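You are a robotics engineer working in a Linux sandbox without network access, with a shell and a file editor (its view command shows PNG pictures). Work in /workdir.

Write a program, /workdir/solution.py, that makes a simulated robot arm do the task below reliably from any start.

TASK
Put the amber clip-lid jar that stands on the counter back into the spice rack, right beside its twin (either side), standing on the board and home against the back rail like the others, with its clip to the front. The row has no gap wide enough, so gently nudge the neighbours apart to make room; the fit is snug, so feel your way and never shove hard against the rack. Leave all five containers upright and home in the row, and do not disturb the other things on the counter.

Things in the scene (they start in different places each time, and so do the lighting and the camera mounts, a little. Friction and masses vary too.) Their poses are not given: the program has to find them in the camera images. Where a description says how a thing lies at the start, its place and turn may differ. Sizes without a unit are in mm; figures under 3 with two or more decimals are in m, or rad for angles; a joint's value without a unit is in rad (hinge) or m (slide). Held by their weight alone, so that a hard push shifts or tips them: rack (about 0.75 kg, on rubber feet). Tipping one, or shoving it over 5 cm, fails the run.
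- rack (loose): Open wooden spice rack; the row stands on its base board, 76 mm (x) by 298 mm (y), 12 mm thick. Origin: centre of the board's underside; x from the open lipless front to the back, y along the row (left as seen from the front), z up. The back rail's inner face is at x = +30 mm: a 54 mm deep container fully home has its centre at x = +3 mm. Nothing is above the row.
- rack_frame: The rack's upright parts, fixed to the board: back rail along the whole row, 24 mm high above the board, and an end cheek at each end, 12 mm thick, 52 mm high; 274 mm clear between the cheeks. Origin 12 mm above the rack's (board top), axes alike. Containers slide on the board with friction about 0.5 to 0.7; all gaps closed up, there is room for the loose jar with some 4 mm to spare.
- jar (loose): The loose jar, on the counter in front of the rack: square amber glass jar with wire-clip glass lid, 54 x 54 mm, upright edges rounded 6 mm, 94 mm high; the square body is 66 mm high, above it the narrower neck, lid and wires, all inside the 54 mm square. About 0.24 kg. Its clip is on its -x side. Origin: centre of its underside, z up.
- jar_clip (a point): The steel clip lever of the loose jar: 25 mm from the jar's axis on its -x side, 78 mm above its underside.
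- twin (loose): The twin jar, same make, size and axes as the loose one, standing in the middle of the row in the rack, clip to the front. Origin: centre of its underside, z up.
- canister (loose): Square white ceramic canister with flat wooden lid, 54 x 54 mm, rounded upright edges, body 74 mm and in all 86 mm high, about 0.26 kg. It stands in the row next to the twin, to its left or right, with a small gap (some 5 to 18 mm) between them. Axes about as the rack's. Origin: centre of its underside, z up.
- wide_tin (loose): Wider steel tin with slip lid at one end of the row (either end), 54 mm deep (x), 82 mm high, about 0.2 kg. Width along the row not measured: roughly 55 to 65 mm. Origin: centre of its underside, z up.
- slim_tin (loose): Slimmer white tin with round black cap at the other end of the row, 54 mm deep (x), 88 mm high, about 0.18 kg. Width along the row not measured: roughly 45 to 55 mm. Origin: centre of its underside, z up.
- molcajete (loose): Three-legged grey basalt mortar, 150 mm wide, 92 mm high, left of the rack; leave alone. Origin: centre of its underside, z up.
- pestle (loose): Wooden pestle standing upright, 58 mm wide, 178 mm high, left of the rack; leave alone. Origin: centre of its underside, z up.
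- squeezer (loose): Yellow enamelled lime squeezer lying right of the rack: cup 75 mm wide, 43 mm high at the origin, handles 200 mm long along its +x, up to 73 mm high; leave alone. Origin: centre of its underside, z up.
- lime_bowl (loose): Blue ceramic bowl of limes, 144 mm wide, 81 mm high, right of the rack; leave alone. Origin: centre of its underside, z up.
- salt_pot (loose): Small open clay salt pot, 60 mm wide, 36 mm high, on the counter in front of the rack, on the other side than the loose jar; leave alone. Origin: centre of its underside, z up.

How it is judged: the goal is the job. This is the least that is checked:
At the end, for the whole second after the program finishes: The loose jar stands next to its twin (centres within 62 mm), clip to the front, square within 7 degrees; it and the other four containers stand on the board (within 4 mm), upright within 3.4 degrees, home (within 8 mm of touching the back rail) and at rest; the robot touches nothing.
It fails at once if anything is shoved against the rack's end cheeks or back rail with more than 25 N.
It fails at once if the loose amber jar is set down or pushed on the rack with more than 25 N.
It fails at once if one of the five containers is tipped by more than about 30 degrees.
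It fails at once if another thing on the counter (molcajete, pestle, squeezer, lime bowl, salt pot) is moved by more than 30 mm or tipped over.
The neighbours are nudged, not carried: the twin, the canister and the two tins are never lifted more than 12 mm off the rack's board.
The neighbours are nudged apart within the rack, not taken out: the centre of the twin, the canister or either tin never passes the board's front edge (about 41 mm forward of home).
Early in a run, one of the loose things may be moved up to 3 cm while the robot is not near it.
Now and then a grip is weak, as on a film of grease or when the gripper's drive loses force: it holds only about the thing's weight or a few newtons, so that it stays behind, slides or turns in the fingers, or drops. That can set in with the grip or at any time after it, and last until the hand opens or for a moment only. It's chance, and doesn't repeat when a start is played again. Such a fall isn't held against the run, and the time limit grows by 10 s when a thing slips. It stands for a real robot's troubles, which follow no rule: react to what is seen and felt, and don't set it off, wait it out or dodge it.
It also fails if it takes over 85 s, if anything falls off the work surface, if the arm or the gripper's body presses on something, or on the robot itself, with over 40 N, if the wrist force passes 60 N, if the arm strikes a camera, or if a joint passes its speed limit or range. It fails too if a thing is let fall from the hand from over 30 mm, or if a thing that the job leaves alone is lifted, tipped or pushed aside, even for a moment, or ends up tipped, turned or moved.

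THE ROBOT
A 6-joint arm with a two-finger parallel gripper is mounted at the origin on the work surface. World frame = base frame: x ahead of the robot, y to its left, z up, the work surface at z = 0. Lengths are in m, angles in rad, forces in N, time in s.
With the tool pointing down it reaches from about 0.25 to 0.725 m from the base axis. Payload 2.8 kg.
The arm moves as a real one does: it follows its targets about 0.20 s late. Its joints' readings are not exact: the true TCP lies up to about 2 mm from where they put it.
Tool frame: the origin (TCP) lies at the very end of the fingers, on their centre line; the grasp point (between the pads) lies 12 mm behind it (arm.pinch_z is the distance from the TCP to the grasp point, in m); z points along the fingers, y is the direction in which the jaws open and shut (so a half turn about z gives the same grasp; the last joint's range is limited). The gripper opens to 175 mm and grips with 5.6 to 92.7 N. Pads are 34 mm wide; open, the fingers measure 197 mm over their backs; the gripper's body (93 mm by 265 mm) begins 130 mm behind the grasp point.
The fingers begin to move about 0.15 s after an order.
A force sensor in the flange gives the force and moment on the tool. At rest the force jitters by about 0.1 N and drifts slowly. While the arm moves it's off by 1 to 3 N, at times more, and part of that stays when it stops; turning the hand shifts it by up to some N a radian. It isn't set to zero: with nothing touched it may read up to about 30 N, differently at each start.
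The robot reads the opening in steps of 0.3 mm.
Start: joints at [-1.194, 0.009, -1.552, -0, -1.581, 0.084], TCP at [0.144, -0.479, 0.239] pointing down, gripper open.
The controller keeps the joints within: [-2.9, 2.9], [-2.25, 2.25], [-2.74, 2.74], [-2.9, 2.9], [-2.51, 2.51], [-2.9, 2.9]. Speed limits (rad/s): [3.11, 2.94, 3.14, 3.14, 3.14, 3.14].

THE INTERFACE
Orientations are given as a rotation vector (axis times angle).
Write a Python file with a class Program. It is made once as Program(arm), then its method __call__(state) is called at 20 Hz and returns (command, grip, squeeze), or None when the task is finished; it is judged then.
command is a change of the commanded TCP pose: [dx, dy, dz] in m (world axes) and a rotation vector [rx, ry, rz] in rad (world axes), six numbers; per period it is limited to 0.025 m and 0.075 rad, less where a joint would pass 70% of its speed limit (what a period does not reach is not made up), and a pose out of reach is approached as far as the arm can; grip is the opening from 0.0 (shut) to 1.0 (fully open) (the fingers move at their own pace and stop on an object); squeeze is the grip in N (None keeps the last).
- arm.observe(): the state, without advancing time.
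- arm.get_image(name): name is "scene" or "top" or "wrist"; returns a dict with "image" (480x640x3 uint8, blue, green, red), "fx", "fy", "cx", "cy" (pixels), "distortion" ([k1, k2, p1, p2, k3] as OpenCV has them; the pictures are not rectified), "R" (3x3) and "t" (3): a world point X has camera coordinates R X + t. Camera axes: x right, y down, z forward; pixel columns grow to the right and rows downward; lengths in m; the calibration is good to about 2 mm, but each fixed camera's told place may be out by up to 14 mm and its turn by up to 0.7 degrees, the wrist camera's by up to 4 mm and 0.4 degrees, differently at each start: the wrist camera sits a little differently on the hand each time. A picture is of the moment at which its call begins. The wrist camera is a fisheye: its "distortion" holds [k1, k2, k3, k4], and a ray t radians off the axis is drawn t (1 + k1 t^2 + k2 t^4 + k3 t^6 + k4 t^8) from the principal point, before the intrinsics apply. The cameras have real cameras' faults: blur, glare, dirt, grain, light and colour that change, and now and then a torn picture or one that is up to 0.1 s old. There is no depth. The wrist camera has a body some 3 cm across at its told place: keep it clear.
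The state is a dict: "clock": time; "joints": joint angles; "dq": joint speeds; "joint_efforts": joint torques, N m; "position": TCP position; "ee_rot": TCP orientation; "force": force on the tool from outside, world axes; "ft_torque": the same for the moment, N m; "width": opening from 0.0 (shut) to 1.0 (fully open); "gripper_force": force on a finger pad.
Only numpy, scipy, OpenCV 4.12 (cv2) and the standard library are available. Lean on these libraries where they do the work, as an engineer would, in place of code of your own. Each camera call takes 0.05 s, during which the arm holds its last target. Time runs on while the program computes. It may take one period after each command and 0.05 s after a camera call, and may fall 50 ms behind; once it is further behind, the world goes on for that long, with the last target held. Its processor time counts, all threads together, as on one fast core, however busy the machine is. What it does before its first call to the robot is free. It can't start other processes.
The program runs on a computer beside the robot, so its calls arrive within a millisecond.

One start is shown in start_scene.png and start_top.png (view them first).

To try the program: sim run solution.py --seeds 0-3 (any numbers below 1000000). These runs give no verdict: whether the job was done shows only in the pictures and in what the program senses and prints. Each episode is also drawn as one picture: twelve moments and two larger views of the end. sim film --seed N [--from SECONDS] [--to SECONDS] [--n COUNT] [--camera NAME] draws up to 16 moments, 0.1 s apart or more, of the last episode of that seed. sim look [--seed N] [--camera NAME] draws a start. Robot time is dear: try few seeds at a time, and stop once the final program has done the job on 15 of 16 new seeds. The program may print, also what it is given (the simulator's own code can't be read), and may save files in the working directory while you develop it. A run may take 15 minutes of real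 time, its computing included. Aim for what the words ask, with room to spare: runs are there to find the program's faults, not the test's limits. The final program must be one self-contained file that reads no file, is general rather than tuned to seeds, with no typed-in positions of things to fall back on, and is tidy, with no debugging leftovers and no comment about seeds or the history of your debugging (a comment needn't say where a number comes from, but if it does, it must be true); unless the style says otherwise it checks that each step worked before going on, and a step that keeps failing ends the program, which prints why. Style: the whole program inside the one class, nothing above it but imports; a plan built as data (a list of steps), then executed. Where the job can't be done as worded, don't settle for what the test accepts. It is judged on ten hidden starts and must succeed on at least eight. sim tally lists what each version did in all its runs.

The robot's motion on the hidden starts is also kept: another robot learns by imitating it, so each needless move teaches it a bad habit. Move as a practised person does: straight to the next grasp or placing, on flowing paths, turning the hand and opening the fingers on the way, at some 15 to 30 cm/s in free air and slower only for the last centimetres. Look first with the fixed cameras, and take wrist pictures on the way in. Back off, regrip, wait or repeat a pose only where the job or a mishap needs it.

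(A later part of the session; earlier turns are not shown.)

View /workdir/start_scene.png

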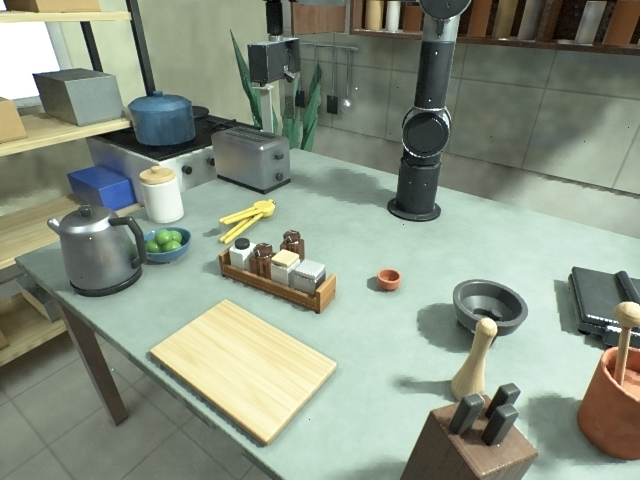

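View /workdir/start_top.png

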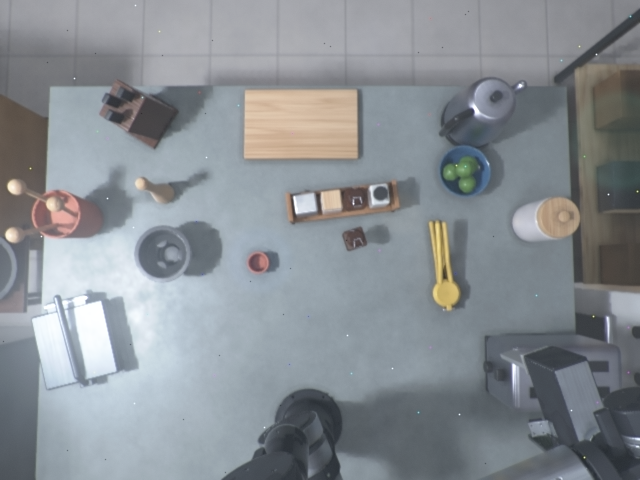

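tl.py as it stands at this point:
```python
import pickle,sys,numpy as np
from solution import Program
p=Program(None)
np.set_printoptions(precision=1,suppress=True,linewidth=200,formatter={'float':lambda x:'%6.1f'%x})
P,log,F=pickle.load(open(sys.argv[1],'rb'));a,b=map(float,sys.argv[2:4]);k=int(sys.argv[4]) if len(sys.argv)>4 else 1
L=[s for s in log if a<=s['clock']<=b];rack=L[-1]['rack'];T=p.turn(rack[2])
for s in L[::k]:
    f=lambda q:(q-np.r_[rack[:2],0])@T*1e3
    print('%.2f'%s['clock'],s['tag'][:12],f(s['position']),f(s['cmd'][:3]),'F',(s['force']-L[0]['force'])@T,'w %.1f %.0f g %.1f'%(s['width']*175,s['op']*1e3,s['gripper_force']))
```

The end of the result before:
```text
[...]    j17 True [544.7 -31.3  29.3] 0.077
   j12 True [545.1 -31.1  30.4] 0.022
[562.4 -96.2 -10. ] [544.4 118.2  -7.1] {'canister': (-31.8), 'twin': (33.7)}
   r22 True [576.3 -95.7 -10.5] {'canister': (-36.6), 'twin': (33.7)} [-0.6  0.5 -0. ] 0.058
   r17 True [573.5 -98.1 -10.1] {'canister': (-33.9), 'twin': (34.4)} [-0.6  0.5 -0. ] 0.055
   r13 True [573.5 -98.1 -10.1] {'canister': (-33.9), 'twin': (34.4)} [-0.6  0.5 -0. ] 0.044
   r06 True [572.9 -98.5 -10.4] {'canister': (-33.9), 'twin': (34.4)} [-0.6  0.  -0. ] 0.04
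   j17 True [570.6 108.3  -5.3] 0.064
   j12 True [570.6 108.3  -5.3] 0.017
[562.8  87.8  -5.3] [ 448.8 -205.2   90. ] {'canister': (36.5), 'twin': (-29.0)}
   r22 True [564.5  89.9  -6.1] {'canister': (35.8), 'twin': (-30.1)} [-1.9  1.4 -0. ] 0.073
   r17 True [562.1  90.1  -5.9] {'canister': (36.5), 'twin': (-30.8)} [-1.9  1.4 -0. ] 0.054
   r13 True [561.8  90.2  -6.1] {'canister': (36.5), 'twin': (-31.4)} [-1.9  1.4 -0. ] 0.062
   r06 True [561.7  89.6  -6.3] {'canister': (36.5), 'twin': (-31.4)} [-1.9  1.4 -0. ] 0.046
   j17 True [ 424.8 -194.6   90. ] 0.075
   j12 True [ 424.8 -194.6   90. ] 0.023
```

```bash
cd /workdir; mkdir -p old; mv data/run_* old/; python3 mkdev.py; sim run dev.py --seeds 4-7 | grep -v drawn
```

```text
seed 4: ran (18.0 s)
  peaks (forces smoothed over 0.04 s; joint_speed as a share of its limit): {'wrist_N': 7.12, 'joint_speed': 0.25}
  printed:
      0.05 survey -> None | rack [562.4 -96.2 -10. ] row {'c': -31.8, 't': 33.7} jar [-54.8 208.    2.9] held None
         feel [-0.2 -1.  -0. ] free 28.5 limit 45.5 False 45.5 at [  2.1 -79.4] z-hang 13.8
      7.75 nudge first neighbour -> the canister has not closed up to the end of the row | rack [573.7 -98.4 -10.4] row {'c': -37.3, 't': 33.7} jar [-67.8 207.8   3.3] held None
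    7.8 s, nudge first neighbour: the canister has not closed up to the end of the row
         feel [-0.2 -1.  -0. ] free 0.2 limit 17.2 False 17.7 at [  2.1 -61.7] z-hang 13.5
      11.85 nudge first neighbour -> the canister has not closed up to the end of the row | rack [582.7 -56.7 -10.6] row {'c': -71.7, 't': 33.7} jar [-69.7 164.9   3.5] held None
    11.8 s, nudge first neighbour: the canister has not closed up to the end of the row
         feel [-0.2 -1.  -0. ] free -28.7 limit 5.0 False 5.3 at [  2.3 -77.5] z-hang 13.7
      13.65 nudge first neighbour -> the canister has not closed up to the end of the row | rack [582.7 -56.7 -10.6] row {'c': -71.9, 't': 33.7} jar [-69.7 164.9   3.5] held None
    13.7 s, nudge first neighbour: the canister has not closed up to the end of the row
         feel [-0.2 -1.  -0. ] free -28.9 limit 5.0 False 5.4 at [  2.6 -77.9] z-hang 13.7
      15.45 nudge first neighbour -> the canister has not closed up to the end of the row | rack [582.7 -56.7 -10.6] row {'c': -71.8, 't': 33.7} jar [-69.7 164.9   3.5] held None
    15.4 s, nudge first neighbour: the canister has not closed up to the end of the row
    Stopping: 'nudge first neighbour' keeps failing.
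    data/run_218673412.pkl mount [[-0.6, 0.5], [-0.6, 0.5], [-0.6, 0.5], [-0.6, 0.5], [-0.6, 0.5]] -1 {1: ('twin', 'slim'), -1: ('canister', 'wide')}
seed 5: stopped at 13.88 s: the force at the wrist passed 60 N (13.88 s, 0.07 s of it while the program computed)
  peaks (forces smoothed over 0.04 s; joint_speed as a share of its limit): {'wrist_N': 62.2, 'joint_speed': 0.52}
  printed:
      0.05 survey -> None | rack [562.8  87.8  -5.3] row {'c': 36.5, 't': -29.0} jar [ -86.5 -302.7   95.3] held None
         feel [-0.1 -1.  -0. ] free 23.6 limit 40.6 True 31.2 at [  1.8 -60.8] z-hang 13.8
      6.47 nudge first neighbour -> None | rack [562.7  88.2  -6.2] row {'c': 36.5, 't': -60.9} jar [ -81.5 -304.4   96.2] held None
         feel [0.1 1.  0. ] free 9.6 limit 24.4 True 13.0 at [ 1.8 49.5] z-hang 12.3
      9.22 nudge second neighbour -> None | rack [562.7  88.2  -6.2] row {'c': 49.3, 't': -63.6} jar [ -81.5 -304.4   96.2] held None
      9.22 check gap -> None | rack [562.7  88.2  -6.2] row {'c': 49.3, 't': -63.6} jar [ -81.5 -304.4   96.2] held None
      12.57 pick jar -> None | rack [562.7  88.2  -6.2] row {'c': 49.3, 't': -63.6} jar [-106.4 -296.3   95.4] held [-1.3  0. ]
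         feel [ 0.  0. -1.] free 28.6 limit 33.6 True 6.2 at [-104.3 -295.8] z-hang 25.3
seed 6: ran (19.82 s, 0.07 s of it while the program computed)
  peaks (forces smoothed over 0.04 s; joint_speed as a share of its limit): {'wrist_N': 7.99, 'joint_speed': 0.38}
  printed:
      0.05 survey -> None | rack [ 618.1 -103.9   -2.8] row {'c': 37.0, 't': -28.5} jar [-180.3  209.3   56.5] held None
         feel [-0.1 -1.  -0. ] free 10.2 limit 27.2 True 14.6 at [  1.5 -48.1] z-hang 15.6
      5.58 nudge first neighbour -> None | rack [ 621.6 -101.5   -3.4] row {'c': 37.0, 't': -47.9} jar [-186.   204.6   57.2] held None
         feel [0.1 1.  0. ] free 21.0 limit 34.3 True 26.0 at [ 1.8 63.1] z-hang 12.2
      8.62 nudge second neighbour -> None | rack [ 621.6 -101.5   -3.4] row {'c': 62.6, 't': -52.7} jar [-186.   204.6   57.2] held None
      8.62 check gap -> None | rack [ 621.6 -101.5   -3.4] row {'c': 62.6, 't': -52.7} jar [-186.   204.6   57.2] held None
      12.38 pick jar -> None | rack [ 621.6 -101.5   -3.4] row {'c': 62.6, 't': -52.7} jar [-157.8  209.4   53.9] held [-1.  0.]
      14.22 carry jar -> None | rack [ 621.6 -101.5   -3.4] row {'c': 62.6, 't': -52.7} jar [-157.8  209.4   53.9] held [-1.  0.]
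         feel [ 0.  0. -1.] free 0.0 limit 6.0 True 2.1 at [-0.3  8.2] z-hang 12.4
         feel [ 1.  -0.1  0. ] free 0.0 limit 9.0 True 2.2 at [3.  8.1] z-hang 13.6
      17.02 insert jar -> None | rack [ 621.6 -101.5   -3.4] row {'c': 62.6, 't': -52.7} jar [-157.8  209.4   53.9] held [-1.  0.]
      17.27 release jar -> None | rack [ 621.6 -101.5   -3.4] row {'c': 62.6, 't': -51.2} jar [3.  9.1 0. ] held [-1.  0.]
    The jar is home beside its twin.
    data/run_218684594.pkl mount [[1.3, 1.9], [2.2, 2.1], [1.9, 1.9], [-0.3, 1.4], [-0.0, 1.4]] -1 {1: ('canister', 'slim'), -1: ('twin', 'wide')}
seed 7: ran (20.02 s, 0.07 s of it while the program computed)
  peaks (forces smoothed over 0.04 s; joint_speed as a share of its limit): {'wrist_N': 8.13, 'joint_speed': 0.23}
  printed:
      0.05 survey -> None | rack [651.5 111.3  -5.5] row {'c': -32.1, 't': 33.4} jar [ -86.4 -220.4   22.4] held None
         feel [-0.1 -1.  -0. ] free 20.7 limit 37.7 True 29.6 at [  1.8 -62. ] z-hang 13.6
      6.88 nudge first neighbour -> None | rack [653.1 113.7  -6.7] row {'c': -61.9, 't': 33.4} jar [ -83.3 -224.6   23.5] held None
         feel [0.1 1.  0. ] free 10.9 limit 26.3 True 16.1 at [ 2.1 49.6] z-hang 12.4
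      9.82 nudge second neighbour -> None | rack [653.1 113.7  -6.7] row {'c': -63.4, 't': 50.5} jar [ -83.3 -224.6   23.5] held None
      9.82 check gap -> None | rack [653.1 113.7  -6.7] row {'c': -63.4, 't': 50.5} jar [ -83.3 -224.6   23.5] held None
      12.88 pick jar -> None | rack [653.1 113.7  -6.7] row {'c': -63.4, 't': 50.5} jar [ -96.7 -229.1   23.5] held [-0.6  0. ]
      14.78 carry jar -> None | rack [653.1 113.7  -6.7] row {'c': -63.4, 't': 50.5} jar [ -96.7 -229.1   23.5] held [-0.6  0. ]
         feel [ 0.  0. -1.] free 0.0 limit 6.0 True 2.2 at [-0.5 -7.2] z-hang 12.3
         feel [ 1.  -0.1  0. ] free 0.0 limit 9.0 True 1.9 at [ 2.5 -7.2] z-hang 13.4
      17.23 insert jar -> None | rack [653.1 113.7  -6.7] row {'c': -63.4, 't': 50.5} jar [ -96.7 -229.1   23.5] held [-0.6  0. ]
      17.48 release jar -> None | rack [653.1 113.7  -6.7] row {'c': -62.1, 't': 50.5} jar [ 2.5 -6.6  0. ] held [-0.6  0. ]
    The jar is home beside its twin.
    data/run_218687023.pkl mount [[0.6, -0.5], [1.6, 0.2], [1.3, 0.0], [0.6, -0.5], [0.6, -0.5]] -1 {1: ('twin', 'wide'), -1: ('canister', 'slim')}
4 run
```

```bash
cd /workdir; python3 tl.py data/run_218673412.pkl 3.6 8.0 2; python3 t6.py 'rack|can' data/run_218673412.pkl; sim film --seed 5 --from 12.3 --to 13.9 --n 16 --camera wrist; sim film --seed 4 --from 1 --to 9 --n 12 --camera scene; ls pics
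```

View /workdir/pics/T.png

```text
3.60 nudge first  [   1.2  -44.4   52.5] [   1.1  -44.2   50.0] F [   0.0    0.0    0.0] w 71.9 0 g 0.0
3.70 nudge first  [   1.5  -44.3   51.6] [   1.1  -44.2   51.9] F [  -0.4   -0.1    0.2] w 66.5 0 g 0.0
3.80 nudge first  [   1.4  -44.3   51.4] [   0.6  -45.3   52.1] F [  -1.5    0.1    0.1] w 54.1 0 g 5.6
3.95 nudge first  [   1.4  -44.3   51.4] [   0.6  -50.3   52.1] F [  -1.4   -0.1    0.4] w 54.1 0 g 10.0
4.05 nudge first  [   1.4  -44.3   51.4] [   0.6  -57.3   52.2] F [  -1.2    0.7    1.9] w 54.1 0 g 10.0
4.15 nudge first  [   1.3  -46.9   51.4] [   0.7  -63.8   52.3] F [  -0.8    1.0    1.5] w 54.1 0 g 10.0
4.25 nudge first  [   0.9  -53.2   51.4] [   0.7  -67.8   52.3] F [  -0.2    0.8    1.0] w 54.1 0 g 10.0
4.35 nudge first  [   0.0  -60.1   51.4] [   0.7  -70.0   52.3] F [  -0.6    0.6   -0.6] w 54.1 0 g 10.0
4.45 nudge first  [  -0.4  -64.9   51.8] [   0.7  -71.2   51.9] F [  -0.7    4.5   -3.9] w 54.1 0 g 10.0
4.55 nudge first  [   0.1  -68.1   52.5] [   0.8  -72.2   51.6] F [  -0.9    4.5   -3.9] w 54.1 0 g 10.0
4.65 nudge first  [   0.4  -69.9   52.5] [   0.8  -73.2   51.6] F [  -0.7    4.9   -2.3] w 54.1 0 g 10.0
4.75 nudge first  [   0.5  -71.2   52.2] [   0.8  -74.2   51.6] F [  -0.4    4.9   -2.0] w 54.1 0 g 10.0
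4.85 nudge first  [   0.5  -72.3   52.0] [   0.8  -75.2   51.6] F [  -0.4    4.9   -1.8] w 54.1 0 g 10.0
4.95 nudge first  [   0.5  -73.4   51.9] [   0.8  -76.2   51.6] F [  -0.7    5.1   -2.2] w 54.1 0 g 10.0
5.05 nudge first  [   0.5  -74.5   51.9] [   0.8  -77.2   51.6] F [  -0.5    5.1   -2.5] w 54.1 0 g 10.0
5.15 nudge first  [   0.5  -75.6   51.8] [   0.8  -78.2   51.6] F [  -0.9    5.5   -2.3] w 54.1 0 g 10.0
5.25 nudge first  [   0.6  -76.6   51.8] [   0.8  -79.2   51.6] F [  -0.5    4.9   -2.4] w 54.1 0 g 10.0
5.35 nudge first  [   0.6  -77.6   51.8] [   0.8  -80.2   51.6] F [  -0.7    4.6   -2.3] w 54.1 0 g 10.0
5.45 nudge first  [   0.6  -78.6   51.8] [   0.8  -81.2   51.6] F [  -0.9    5.0   -2.7] w 54.1 0 g 10.0
5.55 nudge first  [   0.7  -79.7   51.8] [   0.8  -82.2   51.6] F [  -0.7    4.8   -2.2] w 54.1 0 g 10.0
5.65 nudge first  [   0.7  -80.7   51.8] [   0.8  -83.2   51.6] F [  -0.4    5.0   -2.7] w 54.1 0 g 10.0
5.75 nudge first  [   0.7  -81.7   51.8] [   0.8  -84.2   51.6] F [  -0.6    5.0   -2.4] w 54.1 0 g 10.0
5.85 nudge first  [   0.8  -82.7   51.8] [   0.9  -85.2   51.6] F [  -0.9    4.8   -2.3] w 54.1 0 g 10.0
5.95 nudge first  [   0.8  -83.7   51.8] [   0.9  -86.2   51.6] F [  -1.0    4.7   -2.5] w 54.1 0 g 10.0
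6.05 nudge first  [   0.9  -84.7   51.8] [   0.9  -87.2   51.6] F [  -0.4    5.0   -2.7] w 54.1 0 g 10.0
6.15 nudge first  [   0.9  -85.7   51.8] [   0.9  -88.2   51.6] F [  -0.5    4.9   -3.0] w 54.1 0 g 10.0
6.25 nudge first  [   0.9  -86.8   51.8] [   0.9  -89.2   51.6] F [  -0.6    4.4   -2.6] w 54.1 0 g 10.0
6.35 nudge first  [   1.0  -87.9   51.8] [   0.9  -90.2   51.6] F [  -0.9    4.1   -2.7] w 54.1 0 g 10.0
6.45 nudge first  [   1.0  -88.9   51.8] [   0.9  -91.2   51.6] F [  -0.6    4.6   -3.0] w 54.1 0 g 10.0
6.55 nudge first  [   1.0  -89.9   51.8] [   0.9  -89.5   51.6] F [  -0.5    4.4   -2.9] w 54.1 0 g 10.0
6.65 nudge first  [   1.1  -90.8   51.8] [   0.9  -89.5   51.6] F [  -0.4    3.7   -3.0] w 54.1 72 g 10.0
6.75 nudge first  [   1.1  -90.9   51.8] [   0.9  -89.5   51.6] F [  -0.3    4.1   -3.8] w 54.1 72 g 10.0
6.85 nudge first  [   1.2  -91.8   52.0] [   0.9  -89.5   51.8] F [  -0.6    0.1   -0.2] w 67.4 72 g 0.0
7.00 nudge first  [   1.2  -91.8   52.0] [   0.9  -89.5   60.3] F [  -0.4   -0.2   -0.1] w 71.9 72 g 0.0
7.10 nudge first  [   0.5  -91.8   52.4] [   0.9  -89.5   75.9] F [  -0.4   -0.4   -0.6] w 71.9 72 g 0.0
7.20 nudge first  [  -0.7  -91.7   57.2] [   0.9  -89.5   95.6] F [  -0.7   -0.5   -2.1] w 71.9 72 g 0.0
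7.30 nudge first  [  -0.2  -91.4   70.3] [   0.9  -89.5  115.5] F [   0.6   -0.4   -0.9] w 71.9 72 g 0.0
7.40 nudge first  [   0.9  -90.9   88.6] [   0.9  -89.5  133.9] F [  -0.4   -0.5   -0.3] w 71.9 72 g 0.0
7.50 nudge first  [   1.5  -90.8  107.9] [   0.9  -89.5  145.8] F [  -1.0   -0.6    0.3] w 71.9 72 g 0.0
7.60 nudge first  [   1.9  -90.8  125.9] [   0.9  -89.5  149.7] F [  -0.2    0.2    1.4] w 71.9 72 g 0.0
7.70 nudge first  [   2.1  -90.7  139.4] [   0.9  -89.5  150.0] F [   0.2   -0.1    1.4] w 71.9 72 g 0.0
7.80 nudge first  [   1.7  -90.3  146.1] [   0.9  -87.9  150.7] F [   0.1   -0.2    0.4] w 71.9 100 g 0.0
7.90 nudge first  [   1.0  -89.8  148.4] [   0.9  -79.8  154.1] F [  -0.1    0.1   -0.2] w 71.9 100 g 0.0
3412 2.40 nudge first neighbour rack [574.5 -96.8 -10. ] 0.75 v 0.59
3412 2.40 nudge first neighbour canister [ 572.  -128.7  -10. ] 0.00 v 0.59
3412 2.60 nudge first neighbour rack [574.2 -99.1 -10.4] 0.81 v 0.44
3412 2.60 nudge first neighbour canister [ 569.4 -131.9  -10.4] 0.40 v 0.44
3412 2.80 nudge first neighbour rack [574.2 -99.1 -10.4] 0.83 v 0.29
3412 2.80 nudge first neighbour canister [ 568.2 -131.7  -10.4] 0.46 v 0.29
3412 3.00 nudge first neighbour rack [573.7 -98.4 -10.4] 0.80 v 0.30
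3412 3.00 nudge first neighbour canister [ 569.5 -131.4  -10.4] 0.53 v 0.30
3412 3.80 nudge first neighbour canister [ 573.1 -113.1  -10.4] 0.42 v 0.00
3412 6.85 nudge first neighbour canister [ 570.  -135.6  -10.4] 0.00 v 0.01
3412 7.95 nudge first neighbour rack [577.4 -87.9 -10.8] 0.48 v 0.04
3412 7.95 nudge first neighbour canister [ 571.3 -126.1  -10.8] 0.36 v 0.04
3412 8.15 nudge first neighbour rack [579.5 -76.6 -10.8] 0.50 v 0.25
3412 8.15 nudge first neighbour canister [ 571.3 -126.2  -10.8] 0.40 v 0.25
3412 8.35 nudge first neighbour rack [581.9 -61.2 -10.6] 0.49 v 0.20
3412 8.35 nudge first neighbour canister [ 575.3 -100.   -10.6] 0.38 v 0.20
3412 8.55 nudge first neighbour rack [582.7 -56.7 -10.6] 0.67 v 0.14
3412 8.55 nudge first neighbour canister [574.8 -99.4 -10.6] 0.38 v 0.14
3412 9.55 nudge first neighbour canister [577.  -99.1 -10.6] 0.29 v 0.00
3412 11.85 nudge first neighbour canister [ 571.2 -127.5  -10.6] 0.28 v 0.01
3412 12.60 nudge first neighbour canister [ 574.1 -128.   -10.6] 0.26 v 0.01
3412 13.65 nudge first neighbour canister [ 571.8 -127.8  -10.6] 0.27 v 0.00
3412 14.35 nudge first neighbour canister [ 574.6 -128.3  -10.6] 0.30 v 0.00
3412 15.45 nudge first neighbour canister [ 572.2 -127.8  -10.6] 0.31 v 0.01
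picture: /workdir/pics/part_0_5.png
picture: /workdir/pics/part_1_4.png
S.png
T.png
film_14_0.png
film_14_1.png
film_14_2.png
film_14_3.png
film_14_4.png
film_14_5.png
film_16_0.png
film_16_1.png
film_19_0.png
film_19_2.png
film_19_3.png
film_22_0.png
film_22_2.png
film_22_3.png
film_26_4.png
film_26_5.png
film_26_6.png
film_26_7.png
look_1.png
part_0_5.png
part_1_4.png
```

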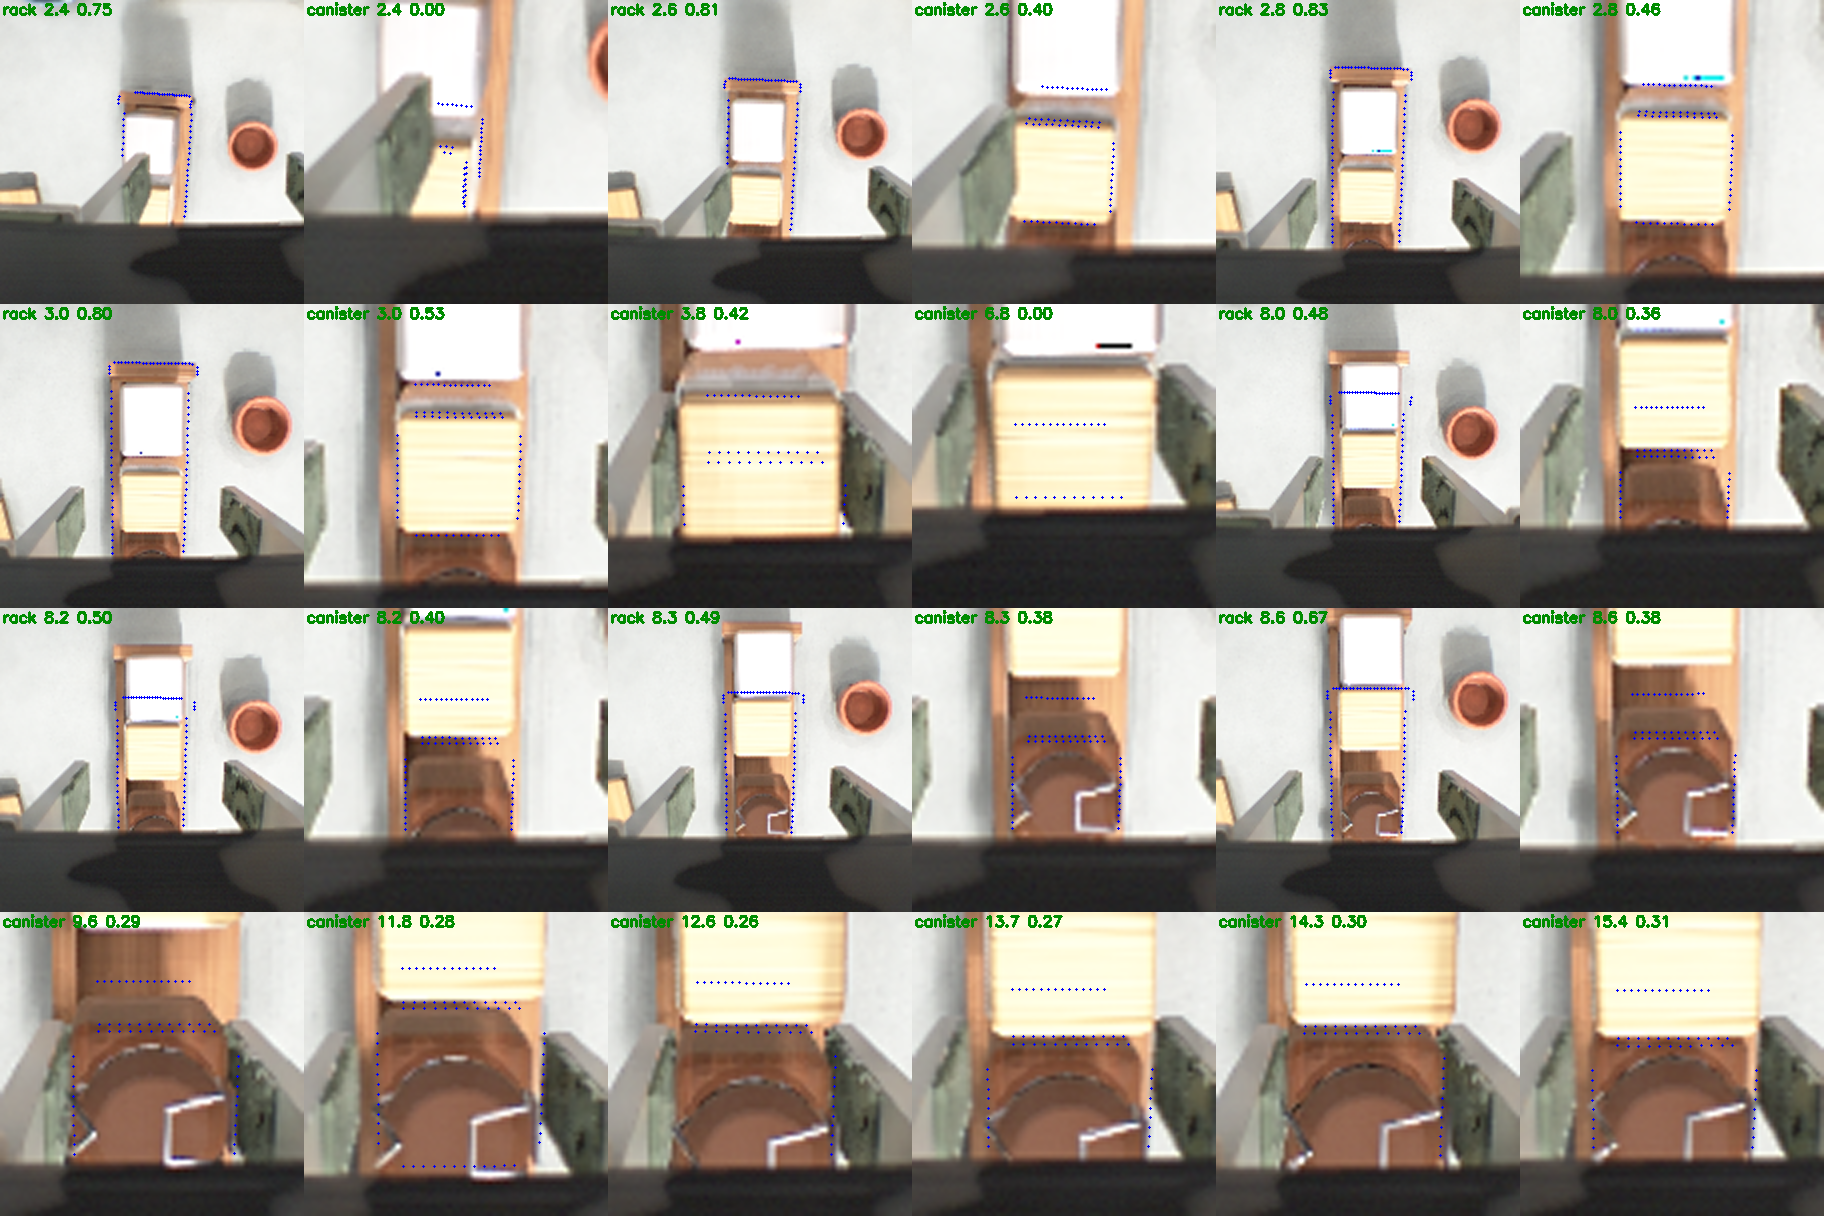

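View /workdir/pics/part_0_5.png

```bash
cd /workdir; sim film --seed 5 --from 12.3 --to 13.9 --n 16 --camera scene; python3 t6.py 'can' data/run_21868* >/dev/null
```

View /workdir/pics/T.png

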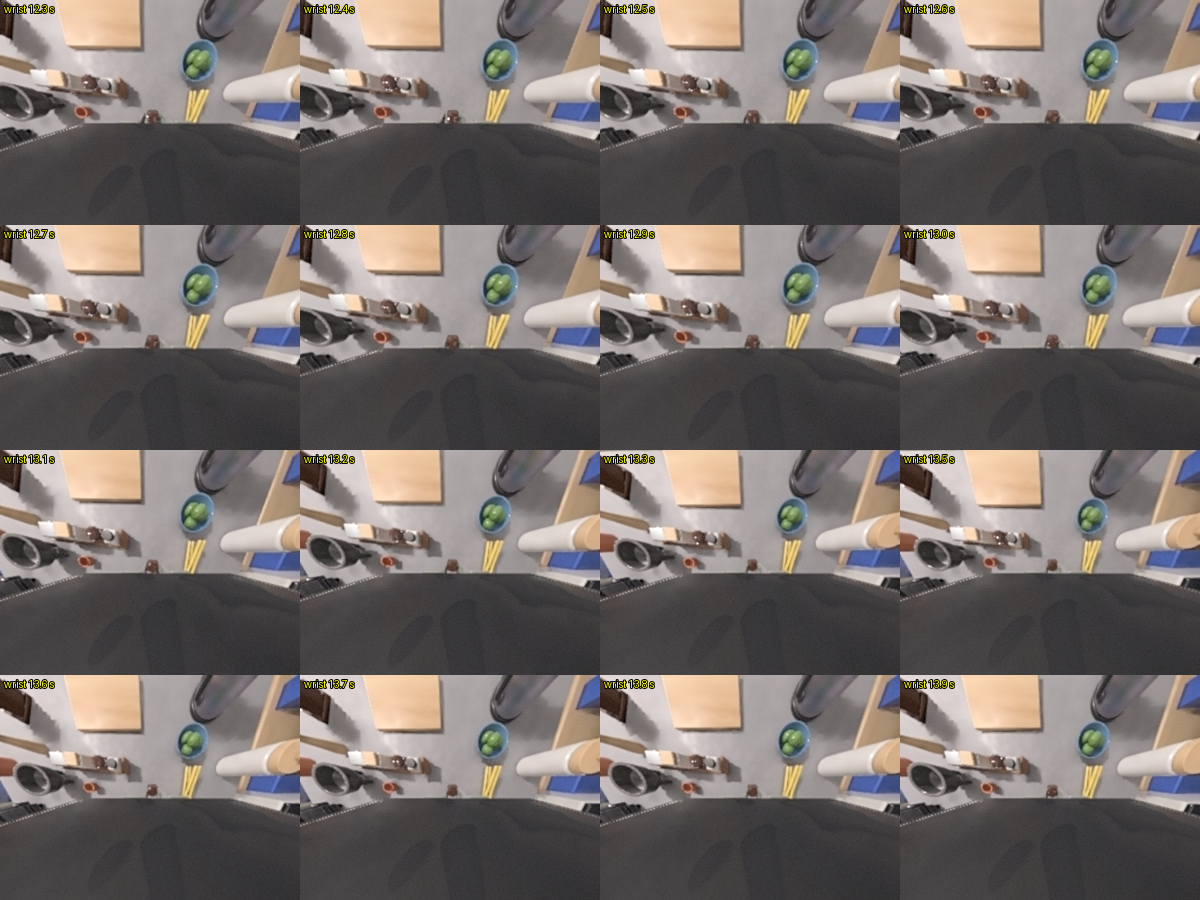

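```text
picture: /workdir/pics/part_2_5.png
```

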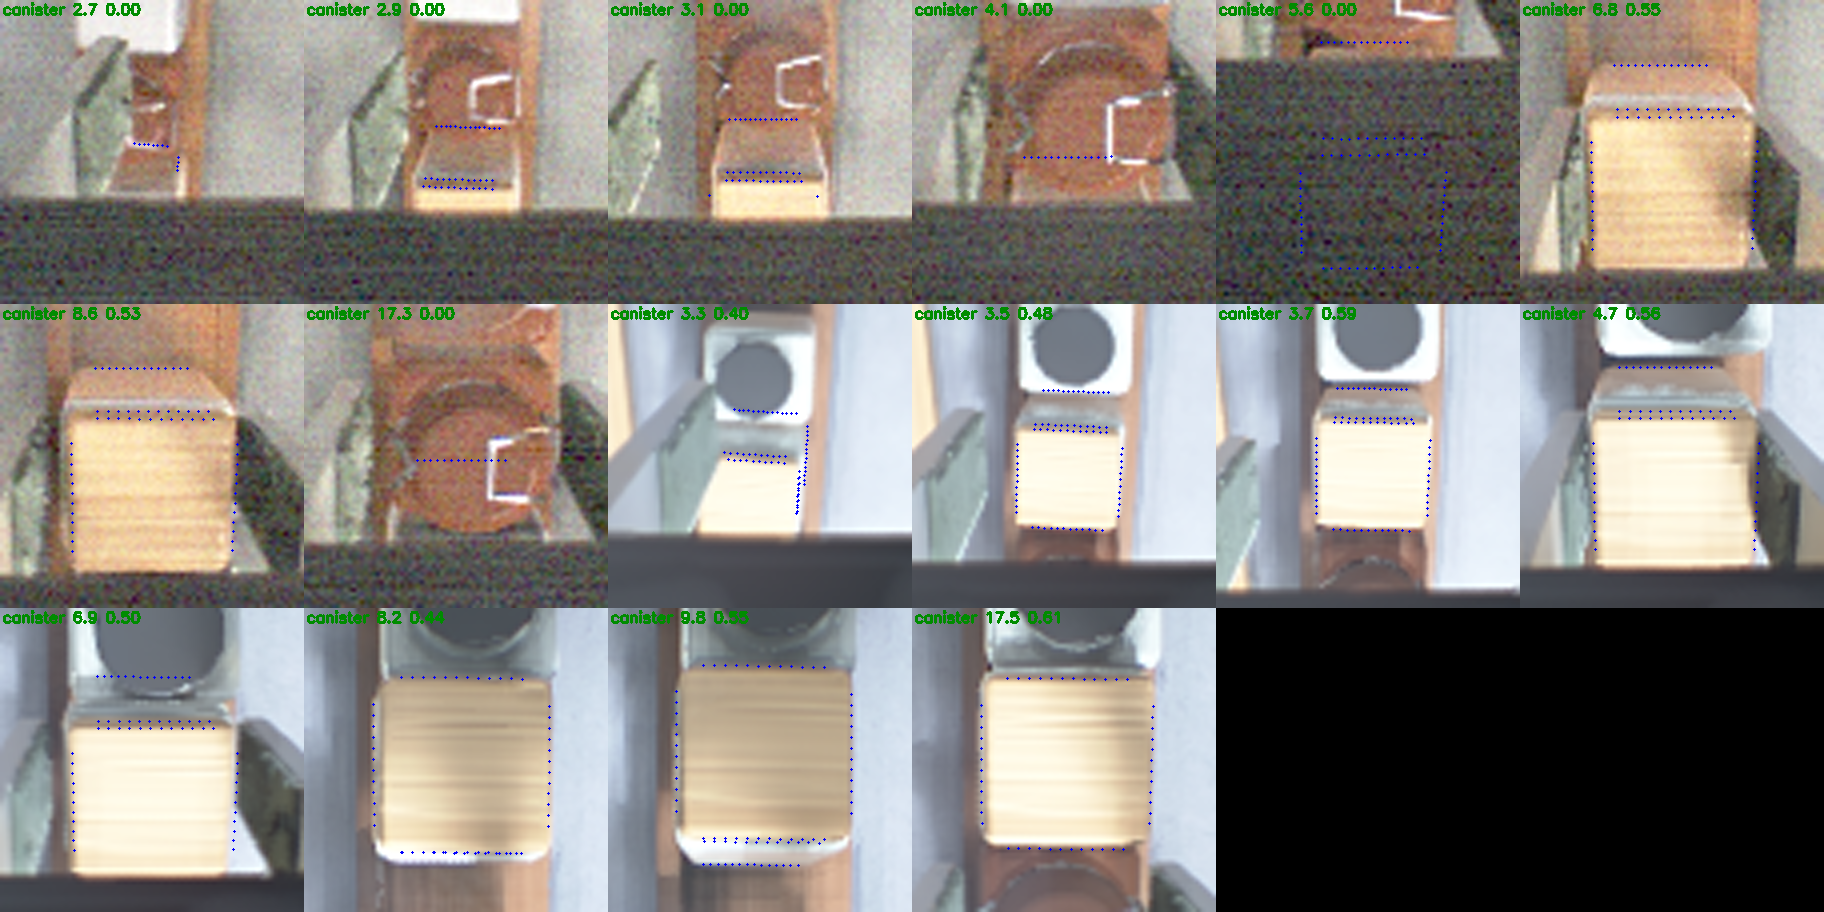

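View /workdir/pics/part_2_5.png

```bash
cd /workdir; python3 - <<'E'
import cv2,numpy as np
a=cv2.imread('pics/part_0_5.png');A=[]
for i in range(16):
    y,x=i//4*225,i%4*300;A.append(cv2.resize(a[y+100:y+130,x+132:x+172],None,fx=10,fy=10,interpolation=cv2.INTER_CUBIC))
cv2.imwrite('pics/S.png',np.vstack([np.hstack(A[i:i+4]) for i in range(0,16,4)]))
E
```

View /workdir/pics/S.png

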